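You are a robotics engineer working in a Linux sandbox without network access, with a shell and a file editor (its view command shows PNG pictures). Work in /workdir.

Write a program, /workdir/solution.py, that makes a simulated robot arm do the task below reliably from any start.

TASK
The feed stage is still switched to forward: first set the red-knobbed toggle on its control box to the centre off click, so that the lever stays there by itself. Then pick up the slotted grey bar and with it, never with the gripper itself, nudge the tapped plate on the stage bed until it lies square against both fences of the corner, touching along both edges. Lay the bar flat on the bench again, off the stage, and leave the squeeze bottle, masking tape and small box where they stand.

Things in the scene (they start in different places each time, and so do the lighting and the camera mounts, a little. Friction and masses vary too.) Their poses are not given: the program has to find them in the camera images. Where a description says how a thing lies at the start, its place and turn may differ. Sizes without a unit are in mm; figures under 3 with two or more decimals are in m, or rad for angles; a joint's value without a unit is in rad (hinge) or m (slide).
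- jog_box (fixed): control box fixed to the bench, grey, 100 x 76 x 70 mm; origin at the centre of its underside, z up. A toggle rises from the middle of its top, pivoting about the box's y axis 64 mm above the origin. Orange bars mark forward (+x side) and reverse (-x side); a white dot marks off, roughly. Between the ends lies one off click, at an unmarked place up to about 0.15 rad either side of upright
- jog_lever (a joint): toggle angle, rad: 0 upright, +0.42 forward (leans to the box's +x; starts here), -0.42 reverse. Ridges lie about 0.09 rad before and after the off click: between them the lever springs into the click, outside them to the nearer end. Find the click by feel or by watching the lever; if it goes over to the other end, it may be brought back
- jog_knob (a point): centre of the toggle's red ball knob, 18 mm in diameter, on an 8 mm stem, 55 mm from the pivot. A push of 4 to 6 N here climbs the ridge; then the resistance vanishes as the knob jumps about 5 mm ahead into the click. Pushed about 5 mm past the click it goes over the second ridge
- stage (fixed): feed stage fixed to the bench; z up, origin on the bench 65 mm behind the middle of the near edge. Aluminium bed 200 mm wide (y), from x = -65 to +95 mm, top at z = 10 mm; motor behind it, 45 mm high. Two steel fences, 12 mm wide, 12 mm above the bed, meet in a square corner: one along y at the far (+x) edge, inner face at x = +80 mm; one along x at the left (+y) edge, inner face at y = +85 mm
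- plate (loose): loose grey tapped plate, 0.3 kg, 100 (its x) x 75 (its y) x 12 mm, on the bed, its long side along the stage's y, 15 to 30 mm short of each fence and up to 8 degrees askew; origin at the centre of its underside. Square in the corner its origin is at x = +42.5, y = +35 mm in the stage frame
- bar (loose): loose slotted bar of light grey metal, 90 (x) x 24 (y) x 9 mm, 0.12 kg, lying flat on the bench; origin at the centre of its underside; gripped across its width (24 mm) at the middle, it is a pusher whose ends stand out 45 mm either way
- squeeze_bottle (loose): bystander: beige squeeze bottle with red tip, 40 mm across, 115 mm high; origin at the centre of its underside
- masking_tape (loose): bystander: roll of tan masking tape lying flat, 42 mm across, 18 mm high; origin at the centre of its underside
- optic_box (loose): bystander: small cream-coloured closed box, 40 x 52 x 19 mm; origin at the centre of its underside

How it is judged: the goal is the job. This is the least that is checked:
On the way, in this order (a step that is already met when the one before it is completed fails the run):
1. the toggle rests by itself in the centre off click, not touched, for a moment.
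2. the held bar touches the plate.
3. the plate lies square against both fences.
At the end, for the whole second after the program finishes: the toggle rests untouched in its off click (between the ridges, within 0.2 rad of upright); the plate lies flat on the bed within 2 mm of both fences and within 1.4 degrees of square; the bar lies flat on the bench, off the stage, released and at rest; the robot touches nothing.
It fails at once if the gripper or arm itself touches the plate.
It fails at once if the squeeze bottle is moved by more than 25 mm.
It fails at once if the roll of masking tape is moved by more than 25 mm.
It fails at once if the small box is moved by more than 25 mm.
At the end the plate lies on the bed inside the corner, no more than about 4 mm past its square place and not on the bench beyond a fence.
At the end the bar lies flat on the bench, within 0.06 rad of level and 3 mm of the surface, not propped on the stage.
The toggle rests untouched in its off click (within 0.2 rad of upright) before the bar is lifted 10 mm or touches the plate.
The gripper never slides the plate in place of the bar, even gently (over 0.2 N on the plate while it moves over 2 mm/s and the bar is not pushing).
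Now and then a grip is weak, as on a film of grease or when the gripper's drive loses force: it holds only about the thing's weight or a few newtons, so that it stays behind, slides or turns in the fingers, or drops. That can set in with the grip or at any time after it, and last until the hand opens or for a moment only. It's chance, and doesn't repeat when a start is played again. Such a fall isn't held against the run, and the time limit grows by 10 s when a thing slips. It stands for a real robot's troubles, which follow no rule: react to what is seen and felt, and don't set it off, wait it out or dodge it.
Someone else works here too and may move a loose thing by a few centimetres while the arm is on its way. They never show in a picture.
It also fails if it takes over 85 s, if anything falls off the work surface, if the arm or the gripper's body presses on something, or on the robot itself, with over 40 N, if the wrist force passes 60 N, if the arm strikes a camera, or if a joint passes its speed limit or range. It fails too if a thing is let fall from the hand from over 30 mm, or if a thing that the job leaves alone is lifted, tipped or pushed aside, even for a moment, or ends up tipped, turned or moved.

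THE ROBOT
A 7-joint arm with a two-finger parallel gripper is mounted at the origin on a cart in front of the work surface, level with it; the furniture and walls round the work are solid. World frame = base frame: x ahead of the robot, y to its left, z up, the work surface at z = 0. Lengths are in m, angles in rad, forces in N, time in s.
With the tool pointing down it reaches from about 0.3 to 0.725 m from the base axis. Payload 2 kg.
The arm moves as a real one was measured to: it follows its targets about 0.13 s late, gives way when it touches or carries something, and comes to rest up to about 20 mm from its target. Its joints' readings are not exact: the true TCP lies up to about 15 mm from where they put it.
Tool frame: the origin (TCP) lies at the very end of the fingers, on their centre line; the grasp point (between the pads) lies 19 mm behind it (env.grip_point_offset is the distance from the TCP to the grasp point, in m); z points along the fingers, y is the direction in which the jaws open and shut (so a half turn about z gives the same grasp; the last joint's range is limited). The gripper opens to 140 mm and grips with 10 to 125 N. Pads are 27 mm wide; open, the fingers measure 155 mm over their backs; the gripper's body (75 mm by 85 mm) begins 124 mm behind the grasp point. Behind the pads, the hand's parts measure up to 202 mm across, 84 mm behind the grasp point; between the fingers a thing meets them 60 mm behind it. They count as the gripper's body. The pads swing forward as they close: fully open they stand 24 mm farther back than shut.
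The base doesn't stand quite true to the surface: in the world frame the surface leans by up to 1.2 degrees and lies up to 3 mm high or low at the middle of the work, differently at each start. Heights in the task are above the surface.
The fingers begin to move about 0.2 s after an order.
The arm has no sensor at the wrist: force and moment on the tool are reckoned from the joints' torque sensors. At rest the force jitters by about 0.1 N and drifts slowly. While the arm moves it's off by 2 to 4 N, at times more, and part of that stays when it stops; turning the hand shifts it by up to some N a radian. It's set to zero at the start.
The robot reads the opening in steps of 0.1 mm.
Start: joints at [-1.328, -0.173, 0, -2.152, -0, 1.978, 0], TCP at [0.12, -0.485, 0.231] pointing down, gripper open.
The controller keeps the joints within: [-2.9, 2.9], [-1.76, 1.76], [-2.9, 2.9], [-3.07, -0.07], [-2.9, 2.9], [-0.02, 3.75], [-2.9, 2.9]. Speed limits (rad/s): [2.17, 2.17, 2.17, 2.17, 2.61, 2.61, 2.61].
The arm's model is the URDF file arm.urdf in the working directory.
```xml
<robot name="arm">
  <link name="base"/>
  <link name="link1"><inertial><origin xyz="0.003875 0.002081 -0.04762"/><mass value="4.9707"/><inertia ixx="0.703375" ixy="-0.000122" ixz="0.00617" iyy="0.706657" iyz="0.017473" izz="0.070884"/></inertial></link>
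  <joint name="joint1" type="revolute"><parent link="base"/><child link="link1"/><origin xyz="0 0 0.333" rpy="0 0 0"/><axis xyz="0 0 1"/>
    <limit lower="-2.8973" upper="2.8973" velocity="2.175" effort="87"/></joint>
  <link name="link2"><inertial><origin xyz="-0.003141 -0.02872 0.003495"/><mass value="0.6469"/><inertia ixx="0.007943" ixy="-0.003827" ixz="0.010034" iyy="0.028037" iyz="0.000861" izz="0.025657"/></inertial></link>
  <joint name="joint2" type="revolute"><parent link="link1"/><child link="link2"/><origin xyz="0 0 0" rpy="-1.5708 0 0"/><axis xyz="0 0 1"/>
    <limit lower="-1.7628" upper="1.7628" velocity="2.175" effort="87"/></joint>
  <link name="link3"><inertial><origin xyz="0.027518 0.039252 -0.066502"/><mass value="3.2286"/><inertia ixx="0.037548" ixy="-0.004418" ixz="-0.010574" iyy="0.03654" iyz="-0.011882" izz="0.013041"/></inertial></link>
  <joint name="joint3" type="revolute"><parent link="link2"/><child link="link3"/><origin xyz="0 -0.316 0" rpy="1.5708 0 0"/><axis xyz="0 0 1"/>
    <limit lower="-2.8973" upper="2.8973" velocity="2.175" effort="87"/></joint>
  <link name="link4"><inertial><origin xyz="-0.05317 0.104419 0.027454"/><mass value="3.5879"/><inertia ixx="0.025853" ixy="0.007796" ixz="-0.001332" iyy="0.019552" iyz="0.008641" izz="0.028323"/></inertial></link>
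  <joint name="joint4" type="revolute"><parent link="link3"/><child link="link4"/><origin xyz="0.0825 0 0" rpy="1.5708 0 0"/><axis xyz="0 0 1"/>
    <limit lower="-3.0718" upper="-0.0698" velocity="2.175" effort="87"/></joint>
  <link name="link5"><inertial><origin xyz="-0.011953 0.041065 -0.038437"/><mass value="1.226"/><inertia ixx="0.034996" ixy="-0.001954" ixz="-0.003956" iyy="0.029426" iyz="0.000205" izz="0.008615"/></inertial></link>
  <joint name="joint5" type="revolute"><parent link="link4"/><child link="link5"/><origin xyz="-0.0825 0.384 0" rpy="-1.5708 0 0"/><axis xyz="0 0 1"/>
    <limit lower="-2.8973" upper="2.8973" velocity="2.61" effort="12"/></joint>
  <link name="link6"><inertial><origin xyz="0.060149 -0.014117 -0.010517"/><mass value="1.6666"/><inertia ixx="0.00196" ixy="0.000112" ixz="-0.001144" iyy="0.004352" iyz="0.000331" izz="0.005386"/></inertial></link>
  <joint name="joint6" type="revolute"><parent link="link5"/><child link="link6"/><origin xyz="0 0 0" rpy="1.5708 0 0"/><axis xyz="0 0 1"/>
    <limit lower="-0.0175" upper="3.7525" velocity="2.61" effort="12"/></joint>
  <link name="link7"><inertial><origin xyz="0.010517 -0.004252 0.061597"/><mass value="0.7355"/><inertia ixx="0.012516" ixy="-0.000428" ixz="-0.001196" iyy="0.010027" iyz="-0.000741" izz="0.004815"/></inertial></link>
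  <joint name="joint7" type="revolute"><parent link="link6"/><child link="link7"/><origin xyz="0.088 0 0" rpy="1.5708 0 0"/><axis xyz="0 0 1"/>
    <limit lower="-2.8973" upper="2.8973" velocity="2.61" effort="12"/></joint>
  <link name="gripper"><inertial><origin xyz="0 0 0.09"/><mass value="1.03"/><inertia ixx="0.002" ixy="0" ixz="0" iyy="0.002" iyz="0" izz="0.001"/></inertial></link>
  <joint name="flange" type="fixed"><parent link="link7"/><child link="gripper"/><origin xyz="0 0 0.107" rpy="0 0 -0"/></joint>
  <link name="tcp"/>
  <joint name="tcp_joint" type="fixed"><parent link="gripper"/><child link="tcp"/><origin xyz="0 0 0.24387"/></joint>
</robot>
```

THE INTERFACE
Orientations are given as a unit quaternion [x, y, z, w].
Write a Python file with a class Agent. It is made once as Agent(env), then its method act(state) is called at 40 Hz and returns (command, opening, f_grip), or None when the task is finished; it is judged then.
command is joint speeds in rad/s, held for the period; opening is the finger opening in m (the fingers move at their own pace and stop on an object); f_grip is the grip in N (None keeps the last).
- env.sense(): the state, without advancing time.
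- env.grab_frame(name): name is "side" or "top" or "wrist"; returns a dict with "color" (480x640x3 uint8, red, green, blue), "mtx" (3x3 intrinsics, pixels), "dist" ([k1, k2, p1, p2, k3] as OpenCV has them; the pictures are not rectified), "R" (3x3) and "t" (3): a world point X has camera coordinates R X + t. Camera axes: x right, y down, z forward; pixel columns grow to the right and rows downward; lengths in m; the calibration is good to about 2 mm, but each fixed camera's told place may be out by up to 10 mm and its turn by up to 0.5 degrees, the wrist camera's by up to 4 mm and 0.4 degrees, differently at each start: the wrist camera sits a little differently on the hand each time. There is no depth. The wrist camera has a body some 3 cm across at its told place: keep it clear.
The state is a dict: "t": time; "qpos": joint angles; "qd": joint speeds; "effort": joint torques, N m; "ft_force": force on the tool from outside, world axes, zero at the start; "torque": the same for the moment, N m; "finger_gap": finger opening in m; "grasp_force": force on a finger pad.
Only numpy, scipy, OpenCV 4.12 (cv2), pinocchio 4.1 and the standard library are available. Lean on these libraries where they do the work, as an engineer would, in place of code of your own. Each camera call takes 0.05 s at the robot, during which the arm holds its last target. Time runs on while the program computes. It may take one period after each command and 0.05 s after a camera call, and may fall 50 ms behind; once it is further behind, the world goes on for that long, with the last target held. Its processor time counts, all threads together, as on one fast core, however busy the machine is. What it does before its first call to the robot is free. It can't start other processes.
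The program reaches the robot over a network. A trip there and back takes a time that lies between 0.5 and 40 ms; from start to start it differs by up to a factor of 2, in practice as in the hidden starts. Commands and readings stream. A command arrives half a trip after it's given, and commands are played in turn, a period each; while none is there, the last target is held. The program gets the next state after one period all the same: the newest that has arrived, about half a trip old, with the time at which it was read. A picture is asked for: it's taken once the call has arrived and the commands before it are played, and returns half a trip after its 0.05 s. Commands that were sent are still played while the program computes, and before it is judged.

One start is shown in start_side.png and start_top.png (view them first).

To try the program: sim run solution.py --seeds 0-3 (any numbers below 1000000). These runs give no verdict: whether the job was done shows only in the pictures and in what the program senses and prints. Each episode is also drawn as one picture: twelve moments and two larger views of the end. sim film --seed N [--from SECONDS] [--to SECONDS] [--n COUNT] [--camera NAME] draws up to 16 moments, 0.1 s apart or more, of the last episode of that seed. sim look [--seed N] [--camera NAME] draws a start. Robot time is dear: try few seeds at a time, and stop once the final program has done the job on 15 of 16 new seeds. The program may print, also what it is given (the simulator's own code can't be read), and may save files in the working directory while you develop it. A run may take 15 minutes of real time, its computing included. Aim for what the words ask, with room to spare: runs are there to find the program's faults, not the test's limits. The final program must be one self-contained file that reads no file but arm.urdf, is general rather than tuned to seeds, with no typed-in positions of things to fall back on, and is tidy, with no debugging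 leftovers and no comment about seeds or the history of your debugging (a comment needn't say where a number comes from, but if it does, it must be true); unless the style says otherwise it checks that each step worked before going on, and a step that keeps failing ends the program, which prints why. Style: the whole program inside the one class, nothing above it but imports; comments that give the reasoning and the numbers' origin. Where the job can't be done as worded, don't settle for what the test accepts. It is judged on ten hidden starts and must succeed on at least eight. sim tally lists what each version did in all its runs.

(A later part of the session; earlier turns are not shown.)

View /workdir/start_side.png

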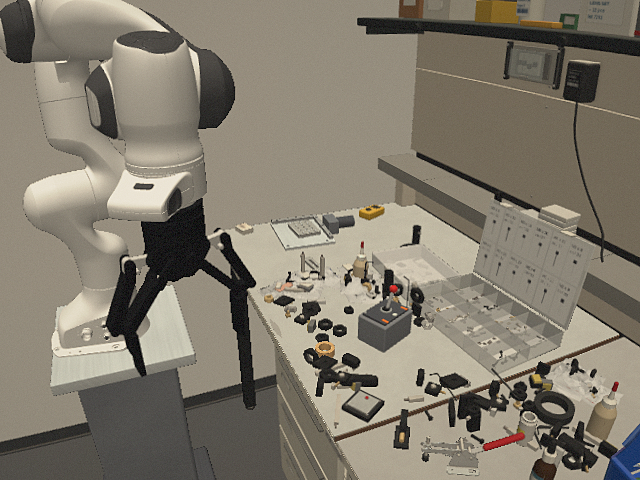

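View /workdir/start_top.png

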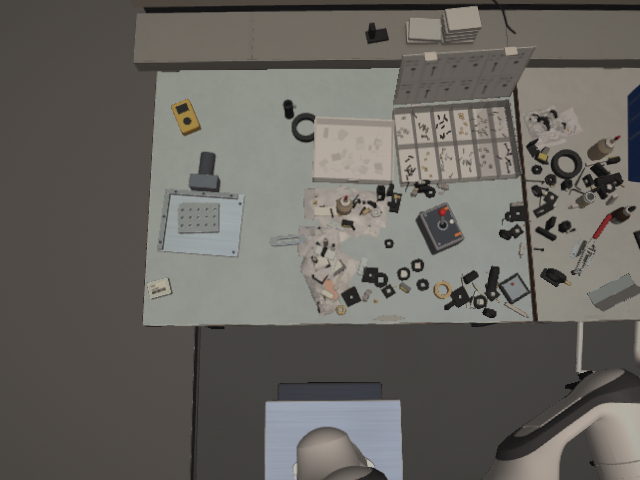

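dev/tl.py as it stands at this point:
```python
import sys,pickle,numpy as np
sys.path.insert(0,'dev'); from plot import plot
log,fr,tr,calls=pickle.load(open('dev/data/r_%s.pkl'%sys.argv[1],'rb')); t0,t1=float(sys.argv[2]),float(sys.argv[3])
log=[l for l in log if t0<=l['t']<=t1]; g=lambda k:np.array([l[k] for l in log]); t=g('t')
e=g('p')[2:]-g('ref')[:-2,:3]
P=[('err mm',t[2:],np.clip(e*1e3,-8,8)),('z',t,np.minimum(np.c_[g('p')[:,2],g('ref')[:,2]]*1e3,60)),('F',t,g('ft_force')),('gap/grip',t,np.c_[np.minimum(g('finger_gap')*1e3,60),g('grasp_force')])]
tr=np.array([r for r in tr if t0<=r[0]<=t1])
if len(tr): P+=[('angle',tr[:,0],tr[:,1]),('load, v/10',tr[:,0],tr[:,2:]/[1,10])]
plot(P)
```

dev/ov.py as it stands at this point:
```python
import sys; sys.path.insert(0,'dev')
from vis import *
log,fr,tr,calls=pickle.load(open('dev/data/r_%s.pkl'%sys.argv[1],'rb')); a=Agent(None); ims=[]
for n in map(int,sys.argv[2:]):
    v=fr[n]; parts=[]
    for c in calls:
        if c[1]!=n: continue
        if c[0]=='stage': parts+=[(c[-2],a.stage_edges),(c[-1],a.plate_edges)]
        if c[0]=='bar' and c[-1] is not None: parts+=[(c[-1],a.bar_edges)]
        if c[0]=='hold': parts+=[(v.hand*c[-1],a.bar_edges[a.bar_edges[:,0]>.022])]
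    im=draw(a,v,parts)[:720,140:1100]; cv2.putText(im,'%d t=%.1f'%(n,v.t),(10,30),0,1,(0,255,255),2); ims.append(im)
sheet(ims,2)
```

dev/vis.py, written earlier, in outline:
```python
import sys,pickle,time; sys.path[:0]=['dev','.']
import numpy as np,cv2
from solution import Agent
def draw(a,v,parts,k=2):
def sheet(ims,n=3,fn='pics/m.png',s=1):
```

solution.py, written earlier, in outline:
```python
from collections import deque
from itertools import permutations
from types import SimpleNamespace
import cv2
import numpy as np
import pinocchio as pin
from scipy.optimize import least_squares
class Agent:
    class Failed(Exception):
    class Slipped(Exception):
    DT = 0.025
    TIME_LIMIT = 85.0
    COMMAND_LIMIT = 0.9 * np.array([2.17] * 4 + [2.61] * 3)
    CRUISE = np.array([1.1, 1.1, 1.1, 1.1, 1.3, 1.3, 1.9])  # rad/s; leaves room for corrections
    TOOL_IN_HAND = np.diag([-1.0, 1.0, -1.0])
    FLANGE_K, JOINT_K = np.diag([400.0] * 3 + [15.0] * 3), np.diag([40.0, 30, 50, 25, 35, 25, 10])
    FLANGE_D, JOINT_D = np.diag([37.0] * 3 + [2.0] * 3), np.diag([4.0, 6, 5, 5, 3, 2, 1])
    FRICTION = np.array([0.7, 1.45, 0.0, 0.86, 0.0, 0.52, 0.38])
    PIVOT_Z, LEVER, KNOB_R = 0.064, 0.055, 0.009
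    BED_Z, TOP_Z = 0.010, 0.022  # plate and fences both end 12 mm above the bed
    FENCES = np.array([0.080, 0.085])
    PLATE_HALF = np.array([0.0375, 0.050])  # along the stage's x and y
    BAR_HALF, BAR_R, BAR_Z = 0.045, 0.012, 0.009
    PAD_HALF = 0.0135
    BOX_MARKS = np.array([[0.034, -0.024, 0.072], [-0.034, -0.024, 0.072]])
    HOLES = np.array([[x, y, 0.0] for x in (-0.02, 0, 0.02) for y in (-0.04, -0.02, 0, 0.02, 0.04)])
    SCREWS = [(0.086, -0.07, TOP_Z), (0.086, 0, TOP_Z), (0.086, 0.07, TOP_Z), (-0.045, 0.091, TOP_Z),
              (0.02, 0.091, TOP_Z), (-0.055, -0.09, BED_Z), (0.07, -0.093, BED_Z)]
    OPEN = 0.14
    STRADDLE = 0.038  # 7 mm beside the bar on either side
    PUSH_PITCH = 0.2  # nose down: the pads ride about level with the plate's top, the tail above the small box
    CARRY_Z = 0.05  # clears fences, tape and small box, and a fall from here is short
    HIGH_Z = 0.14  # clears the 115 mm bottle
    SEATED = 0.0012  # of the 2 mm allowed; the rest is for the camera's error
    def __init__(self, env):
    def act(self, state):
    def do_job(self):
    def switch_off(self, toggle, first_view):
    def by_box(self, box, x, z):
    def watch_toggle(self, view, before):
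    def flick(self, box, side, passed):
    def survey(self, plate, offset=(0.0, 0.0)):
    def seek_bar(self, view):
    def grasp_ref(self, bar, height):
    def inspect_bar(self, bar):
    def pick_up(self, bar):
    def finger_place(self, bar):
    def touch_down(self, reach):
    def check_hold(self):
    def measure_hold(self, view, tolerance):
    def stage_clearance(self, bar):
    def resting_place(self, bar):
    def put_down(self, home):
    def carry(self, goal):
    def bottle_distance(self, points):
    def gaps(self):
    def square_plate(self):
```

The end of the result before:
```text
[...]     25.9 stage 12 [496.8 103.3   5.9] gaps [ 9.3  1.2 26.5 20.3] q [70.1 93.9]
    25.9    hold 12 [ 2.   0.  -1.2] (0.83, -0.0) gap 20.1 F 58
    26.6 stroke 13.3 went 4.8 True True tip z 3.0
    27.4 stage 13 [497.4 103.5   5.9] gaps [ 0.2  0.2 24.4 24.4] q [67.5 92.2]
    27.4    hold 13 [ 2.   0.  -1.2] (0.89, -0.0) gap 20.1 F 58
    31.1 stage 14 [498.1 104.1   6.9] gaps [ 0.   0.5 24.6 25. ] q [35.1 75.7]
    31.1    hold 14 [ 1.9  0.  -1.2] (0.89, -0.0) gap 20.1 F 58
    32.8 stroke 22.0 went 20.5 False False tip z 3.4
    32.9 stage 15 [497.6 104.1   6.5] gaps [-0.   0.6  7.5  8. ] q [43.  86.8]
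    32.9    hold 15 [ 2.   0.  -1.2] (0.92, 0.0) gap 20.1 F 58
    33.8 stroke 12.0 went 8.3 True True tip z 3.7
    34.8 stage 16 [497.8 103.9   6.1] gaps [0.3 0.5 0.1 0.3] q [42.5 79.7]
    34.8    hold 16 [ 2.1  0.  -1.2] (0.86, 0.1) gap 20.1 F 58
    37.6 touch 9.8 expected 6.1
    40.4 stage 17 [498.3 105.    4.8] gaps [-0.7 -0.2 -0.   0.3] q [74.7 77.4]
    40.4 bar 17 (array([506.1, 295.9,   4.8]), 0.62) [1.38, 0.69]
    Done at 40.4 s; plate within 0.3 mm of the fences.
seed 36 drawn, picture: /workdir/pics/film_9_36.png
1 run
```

```bash
cd /workdir; python dev/tl.py 513_109 4 23; python dev/ov.py 513_109 7 8 12 14; sim film --seed 15 --from 22 --to 29 --n 8 --camera side; ls -t pics | head -3
```

View /workdir/pics/p.png

View /workdir/pics/m.png

```text
picture: /workdir/pics/part_1_15.png
part_1_15.png
m.png
p.png
```

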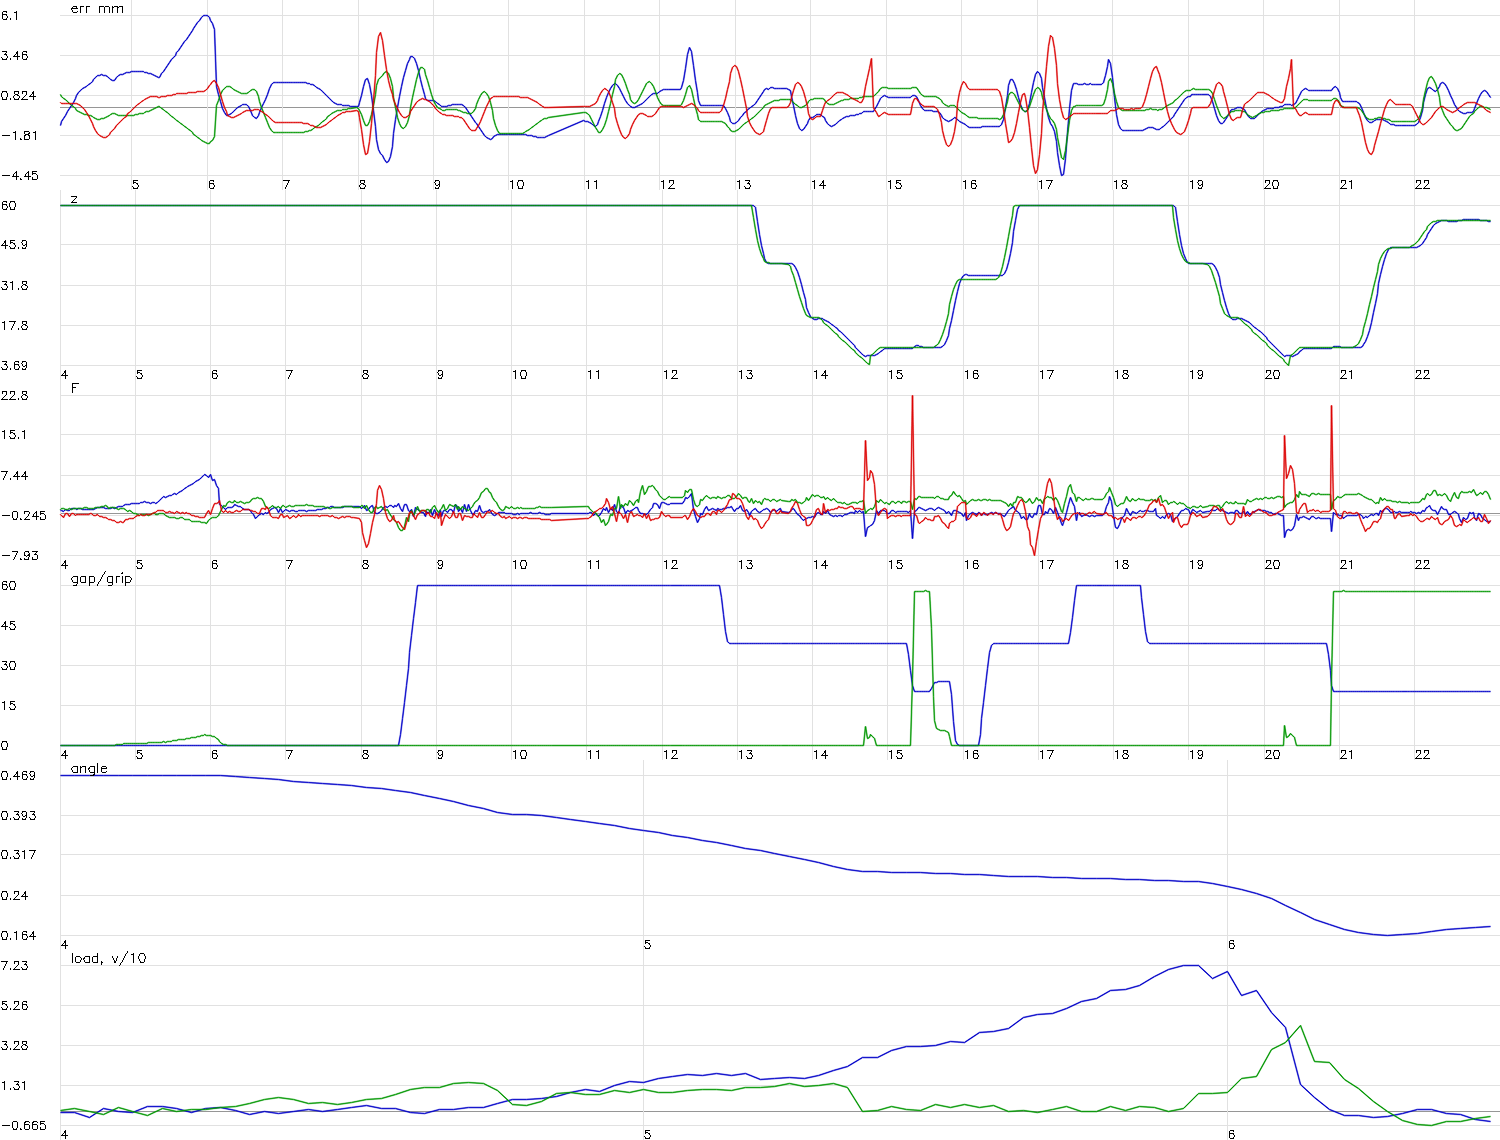

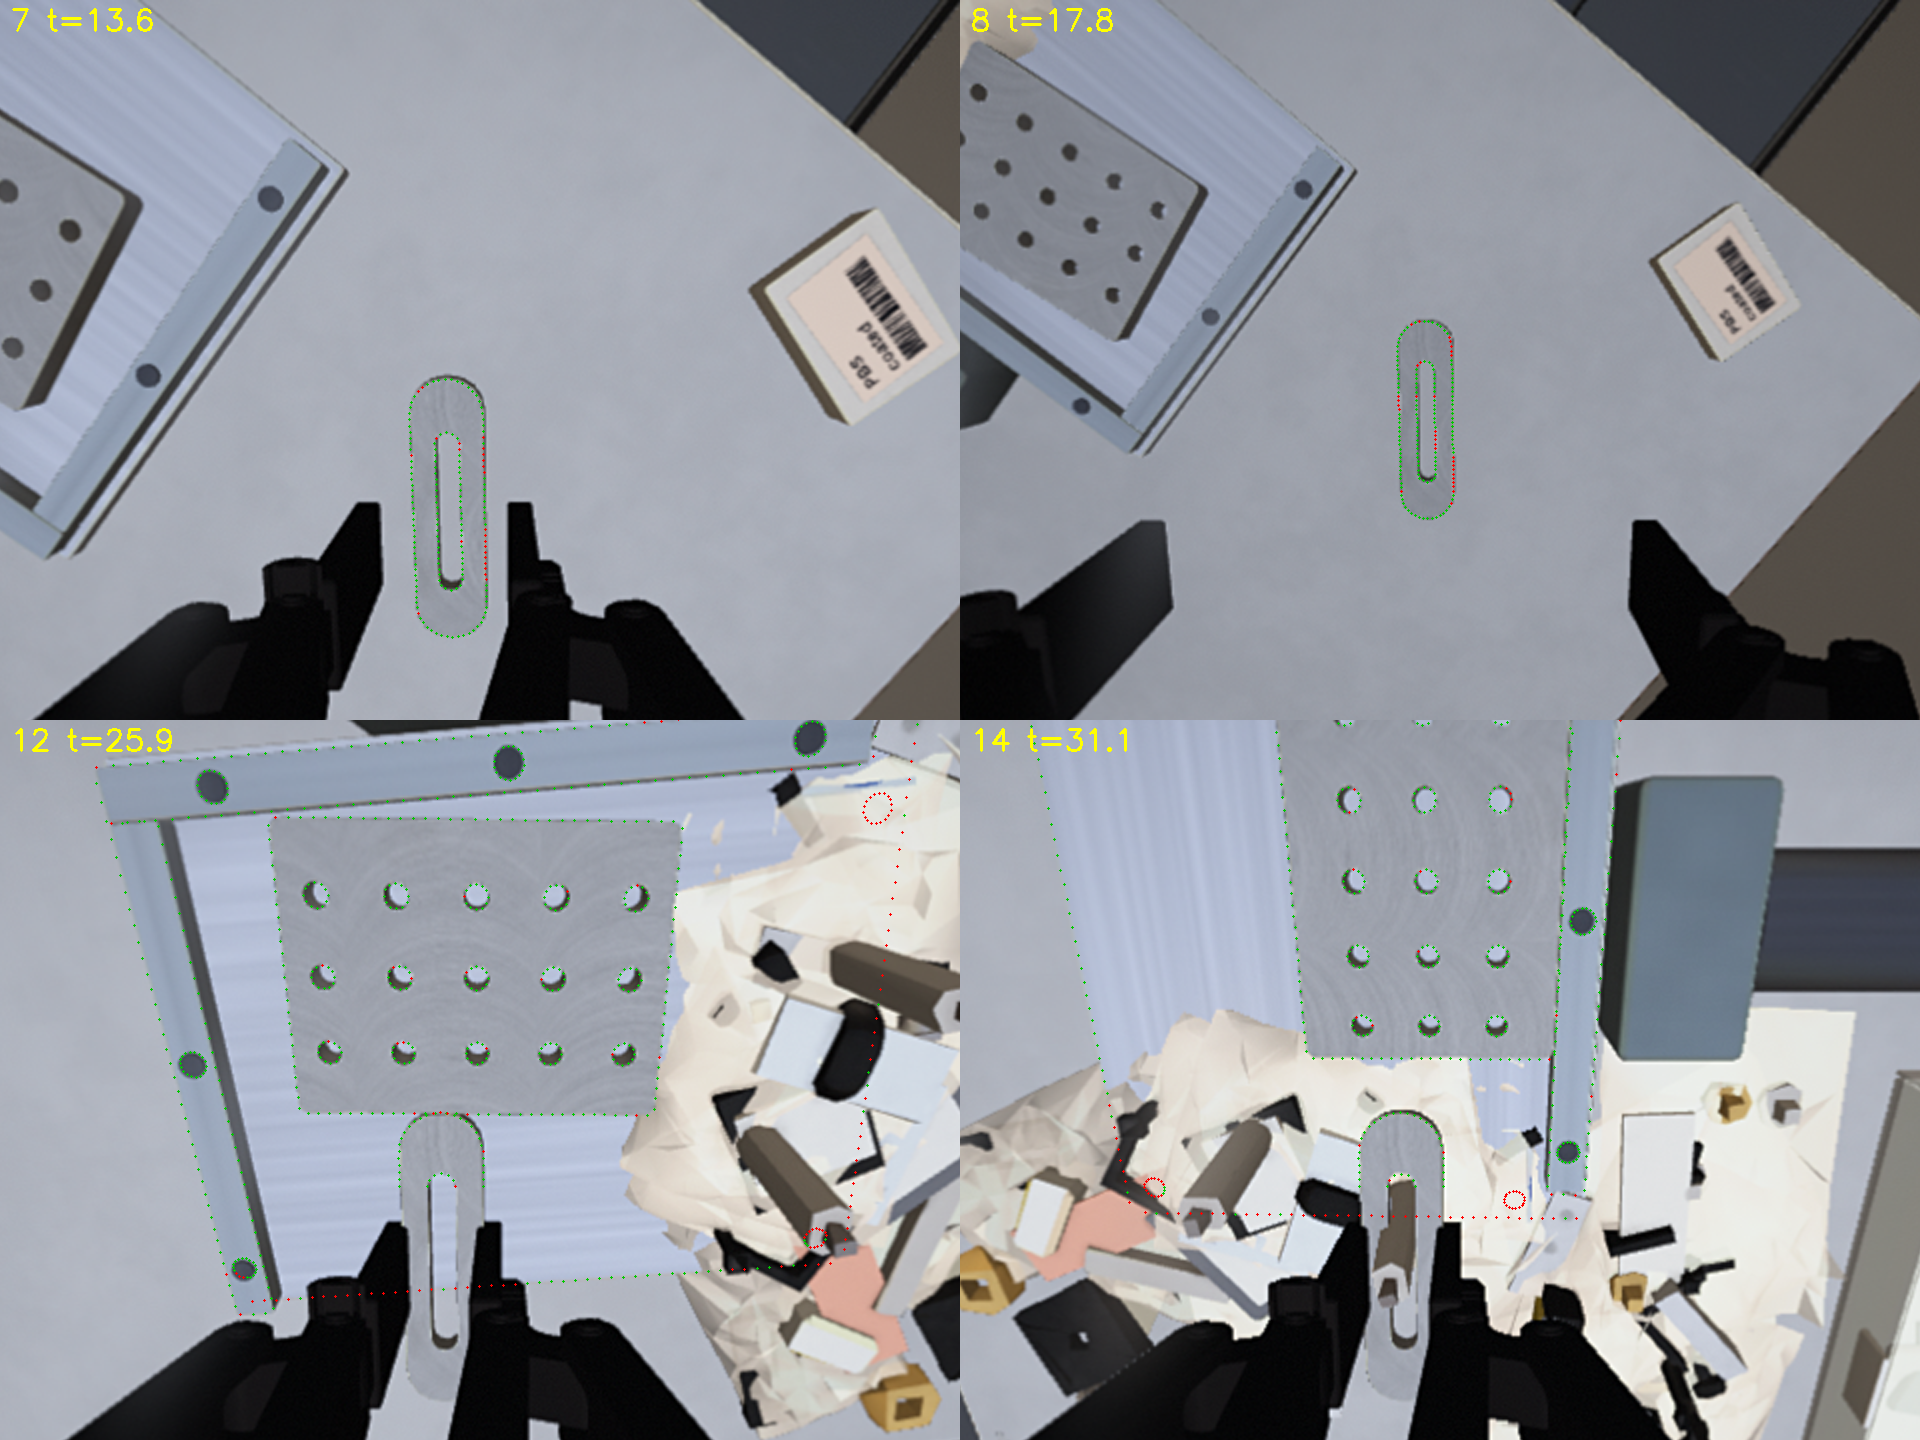

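```bash
cd /workdir; cat > dev/fl.py <<'E'
import sys,pickle,glob,numpy as np,cv2
sys.path[:0]=['dev','.']; from solution import Agent
a=Agent(None); W=1500; ims=[]
for tag in sys.argv[1:]:
    log,fr,tr,calls=pickle.load(open(f'dev/data/r_{tag}.pkl','rb')); tr=np.array(tr)
    im=np.full((220,W,3),255,np.uint8); X=lambda x:(0.5-x)/0.8*W
    for x in np.arange(-.3,.5,.05): cv2.line(im,(int(X(x)),0),(int(X(x)),220),(220,)*3); cv2.putText(im,'%.2f'%x,(int(X(x)),215),0,.4,(0,0,0))
    for f in range(0,9,2): cv2.line(im,(0,180-20*f),(W,180-20*f),(220,)*3)
    cv2.polylines(im,[np.c_[X(tr[:,1]),180-20*tr[:,2]].astype(np.int32)],False,(200,0,0)); cv2.polylines(im,[np.c_[X(tr[:,1]),180-2*tr[:,3]].astype(np.int32)],False,(0,160,0))
    an=[(v.n,round(v.t,1),round(float(t.angle),3)) for v in fr[2:] if (t:=a.find_toggle(v,0.003))]
    print(tag,an); cv2.putText(im,tag,(5,15),0,.5,(0,0,0)); ims.append(im)
    for n,t,x in an[1:3]: cv2.line(im,(int(X(np.sin(x))),0),(int(X(np.sin(x))),220),(0,0,255))
cv2.imwrite('pics/p.png',np.vstack(ims))
E
python dev/fl.py 659_209 523_335 513_109 605_229 647_297; sim film --seed 15 --from 5.7 --to 7.4 --n 12 --camera wrist
```

View /workdir/pics/p.png

View /workdir/pics/part_1_15.png

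```text
659_209 [(2, 2.2, 0.39), (3, 3.6, 0.389), (4, 7.4, 0.166), (5, 9.0, 0.138), (15, 34.8, 0.136)]
523_335 [(2, 2.1, 0.396), (3, 3.5, 0.396), (4, 7.3, 0.096)]
513_109 [(2, 2.1, 0.42), (3, 3.6, 0.421), (4, 7.9, 0.122)]
605_229 [(2, 1.9, 0.415), (3, 3.2, 0.411), (4, 7.8, -0.073)]
647_297 [(2, 2.4, 0.403), (3, 3.8, 0.407), (4, 8.3, 0.034)]
picture: /workdir/pics/part_2_15.png
```

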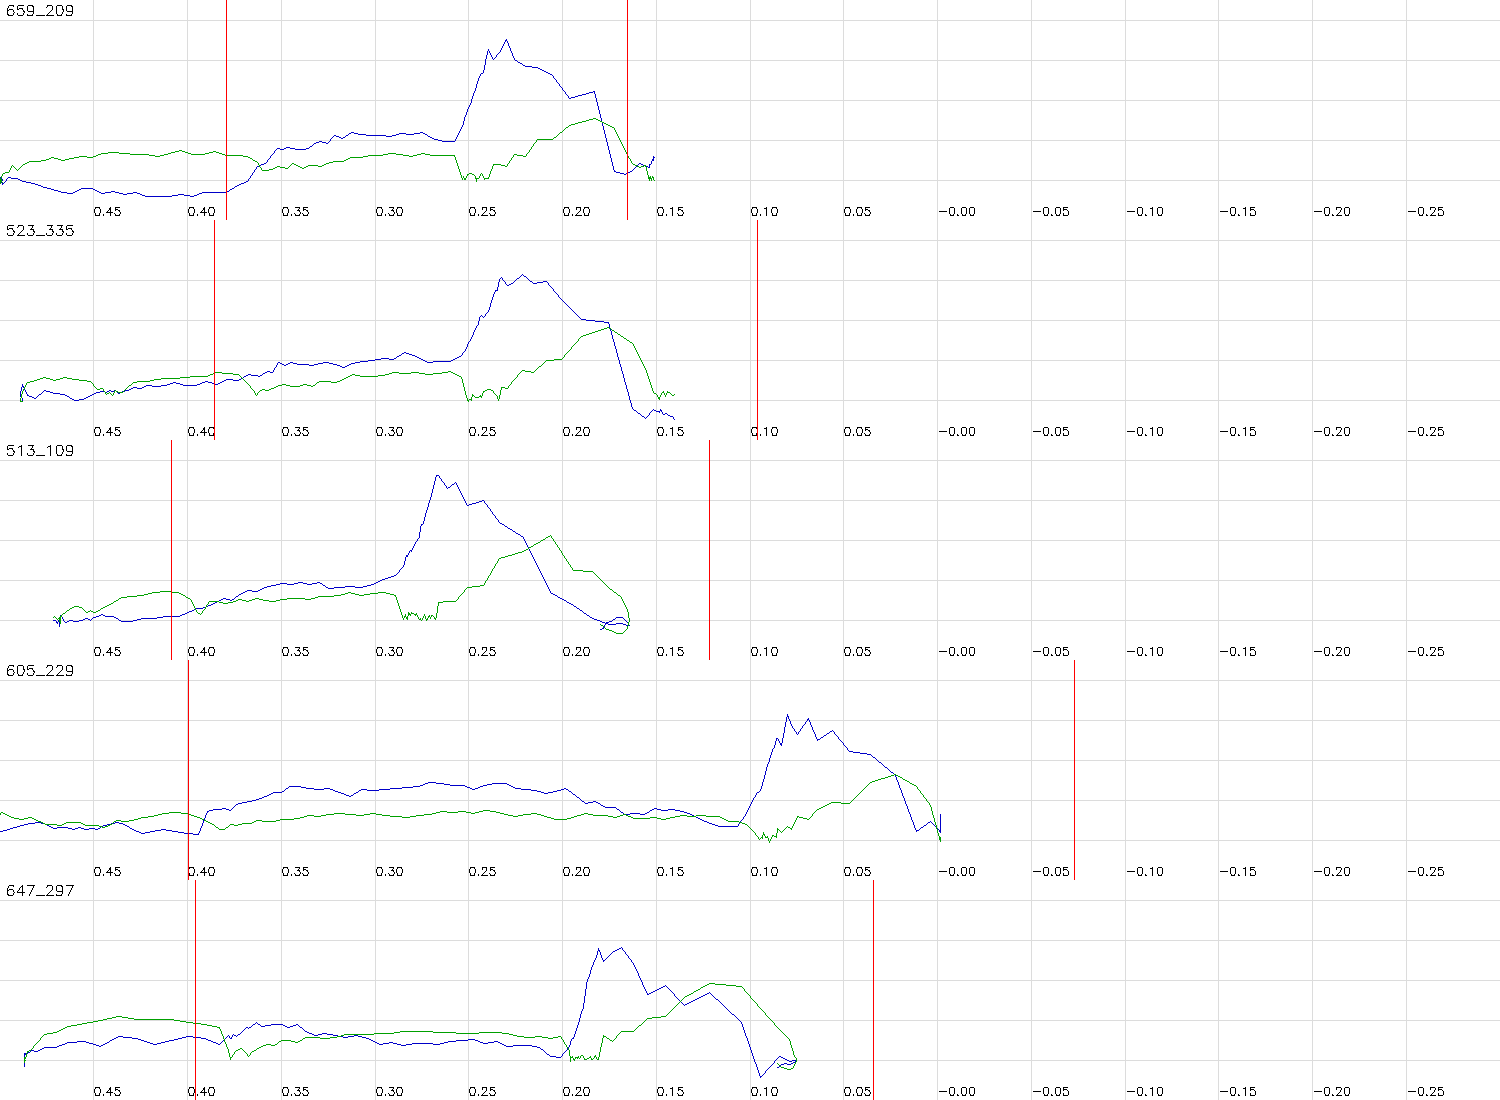

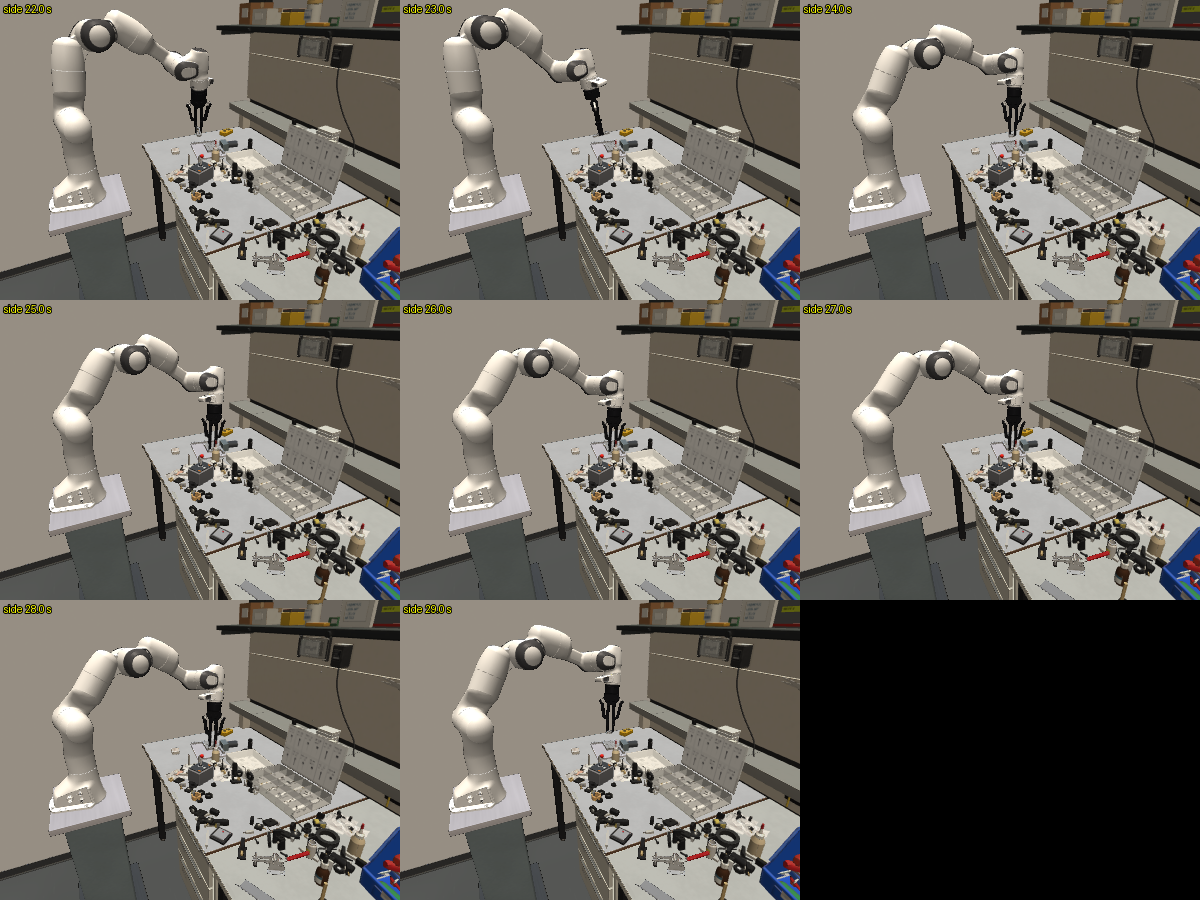

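```bash
cd /workdir; cat > dev/bias.py <<'E'
import sys; sys.path.insert(0,'dev')
from vis import *
np.set_printoptions(precision=1)
a=Agent(None); full=a.stage_edges.copy(); pfull=a.plate_edges.copy()
top=full[:,2]>.02; paint=full[:,5]>0
outer=top&~paint&((full[:,0]>.0915)|(full[:,1]>.0965)); seam=top&~paint&(full[:,1]>.086)&(abs(full[:,0]-.08)<.001)
inner=top&~paint&~outer
V={'all':(full,pfull),'noouter':(full[~outer&~seam],pfull),'screws+bed':(full[paint|~top],pfull),'screws,holes':(full[paint|~top],pfull[abs(pfull[:,:2]/a.PLATE_HALF).max(1)<.95])}
for tag in ['659_209','523_335','513_109','605_229','647_297']:
    log,fr,tr,calls=pickle.load(open(f'dev/data/r_{tag}.pkl','rb')); cs=[c for c in calls if c[0]=='stage']
    for c in [cs[3],cs[4],cs[-2],cs[-1]]:
        out=[]
        for k,(se,pe) in V.items():
            a.stage_edges,a.plate_edges=se,pe; a.stage,a.plate=c[-2],c[-1]; a.measure_stage(fr[c[1]],required=False); out.append(str(a.gaps().ravel()*1e3).ljust(24))
        print(tag,c[1],*out)
    top0=fr[0]; _,tips=a.colour_spots(top0,'red',.107,10,200); est=tips+cs[0][-1].translation-a.find_plate_from_top(top0).translation; est=est[np.argmin(np.linalg.norm(est-cs[0][-1].translation,axis=1))]
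    print(' bottle top-est',est[:2]*1e3,[(v.n,((p-est)[:2]*1e3).round().tolist()) for v in fr[5:] for p in a.colour_spots(v,'red',.107+cs[0][-2].translation[2],10,200)[1] if np.linalg.norm(p-est)<.04])
    P=np.array([l['p'] for l in log if l['p'][2]<.11 and l['t']>9]); print(' min tcp-bottle',np.linalg.norm((P-est)[:,:2],axis=1).min()*1e3,'q7 range',np.array([f(l['qpos'][6] for l in log) for f in (min,max)])*100)
E
python dev/bias.py
```

```text
659_209 11 [ 0.5  0.3 27.6 27.3]    [ 0.4  0.1 27.6 27.4]    [ 0.3  0.  27.7 27.5]    [ 0.3  0.1 27.6 27.4]   
659_209 12 [ 0.7  0.8 27.5 27.5]    [ 0.5  0.6 27.5 27.6]    [ 0.3  0.4 27.7 27.7]    [ 0.2  0.3 27.6 27.7]   
659_209 14 [ 0.2 -0.   0.1 -0.1]    [ 0.3  0.1  0.1 -0.1]    [ 0.3  0.   0.1 -0.1]    [ 0.2  0.   0.1 -0. ]   
659_209 15 [-0.1 -0.   0.3  0.4]    [-0.   0.1  0.3  0.4]    [0.1 0.1 0.2 0.3]        [-0.  -0.   0.2  0.2]   
 bottle top-est [641.5  54.8] [(5, [-2.0, -4.0]), (11, [-6.0, 2.0]), (12, [-11.0, -8.0]), (14, [-12.0, -9.0]), (15, [-2.0, -5.0])]
 min tcp-bottle 53.02453033862787 q7 range [-271.2  258.4]
523_335 11 [ 0.5  0.3 16.9 16.8]    [ 0.3  0.1 17.  16.9]    [ 0.5  0.2 17.1 16.9]    [ 0.5  0.2 17.  16.8]   
523_335 12 [ 0.9  1.3 16.9 17.2]    [ 0.8  1.2 16.9 17.2]    [ 0.5  0.8 17.1 17.2]    [ 0.4  0.7 17.  17.2]   
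523_335 14 [0.9 1.1 0.2 0.4]        [0.9 1.1 0.2 0.4]        [0.6 0.8 0.2 0.4]        [0.5 0.7 0.1 0.3]       
523_335 15 [-0.1 -0.   0.5  0.5]    [0.1 0.1 0.3 0.3]        [-0.1 -0.1 -0.1 -0.1]    [0.3 0.2 0.1 0. ]       
 bottle top-est [605.1  14.7] [(6, [7.0, -7.0])]
 min tcp-bottle 172.26261116420156 q7 range [-281.6  226. ]
513_109 13 [ 0.2  0.3 24.4 24.4]    [ 0.2  0.2 24.4 24.4]    [ 0.2  0.2 24.5 24.5]    [ 0.2  0.1 24.5 24.5]   
513_109 14 [-0.   0.5 24.6 25. ]    [-0.1  0.4 24.7 25. ]    [-0.2 -0.  24.6 24.8]    [-0.1  0.1 24.6 24.7]   
513_109 16 [0.4 0.5 0.2 0.2]        [0.3 0.5 0.1 0.3]        [0.1 0.3 0.1 0.3]        [0.1 0.2 0.2 0.3]       
513_109 17 [-0.7 -0.2  0.   0.4]    [-0.6 -0.1 -0.   0.3]    [-0.6 -0.2 -0.1  0.1]    [-0.2 -0.1  0.1  0.2]   
 bottle top-est [ 617.9 -141.2] [(17, [2.0, -11.0])]
 min tcp-bottle 170.80650490269724 q7 range [-284.6  199.9]
605_229 11 [ 0.2  0.2 27.4 27.4]    [ 0.1  0.1 27.5 27.4]    [ 0.4  0.3 27.6 27.5]    [ 0.4  0.1 27.5 27.3]   
605_229 12 [ 0.7  1.2 27.3 27.6]    [ 0.7  1.1 27.3 27.6]    [ 0.5  0.7 27.4 27.6]    [ 0.4  0.6 27.5 27.6]   
605_229 14 [0.7 0.8 0.2 0.3]        [0.7 0.9 0.1 0.3]        [0.4 0.5 0.2 0.2]        [0.3 0.4 0.1 0.2]       
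605_229 15 [0.4 0.4 0.4 0.5]        [0.5 0.6 0.5 0.6]        [0.4 0.4 0.3 0.3]        [0.3 0.3 0.2 0.2]       
 bottle top-est [611.8  -0.8] []
 min tcp-bottle 121.8771592033606 q7 range [-283.   192.6]
647_297 11 [ 0.7  0.6 18.1 18. ]    [ 0.3  0.2 18.2 18.1]    [ 0.5  0.3 18.2 18. ]    [ 0.4  0.1 17.9 17.7]   
647_297 12 [ 0.3  0.7 18.2 18.5]    [ 0.3  0.8 18.1 18.4]    [ 0.1  0.5 18.1 18.4]    [ 0.2  0.5 18.  18.2]   
647_297 14 [0.3 0.6 0.2 0.4]        [0.4 0.6 0.1 0.3]        [0.1 0.3 0.1 0.3]        [0.1 0.3 0.2 0.3]       
647_297 15 [-0.1  0.2  0.3  0.6]    [0.  0.4 0.3 0.6]        [-0.1  0.2  0.   0.2]    [-0.1 -0.   0.1  0.1]   
 bottle top-est [610. -25.] [(5, [-4.0, 5.0])]
 min tcp-bottle 216.83528799540352 q7 range [-261.8  223.9]
```

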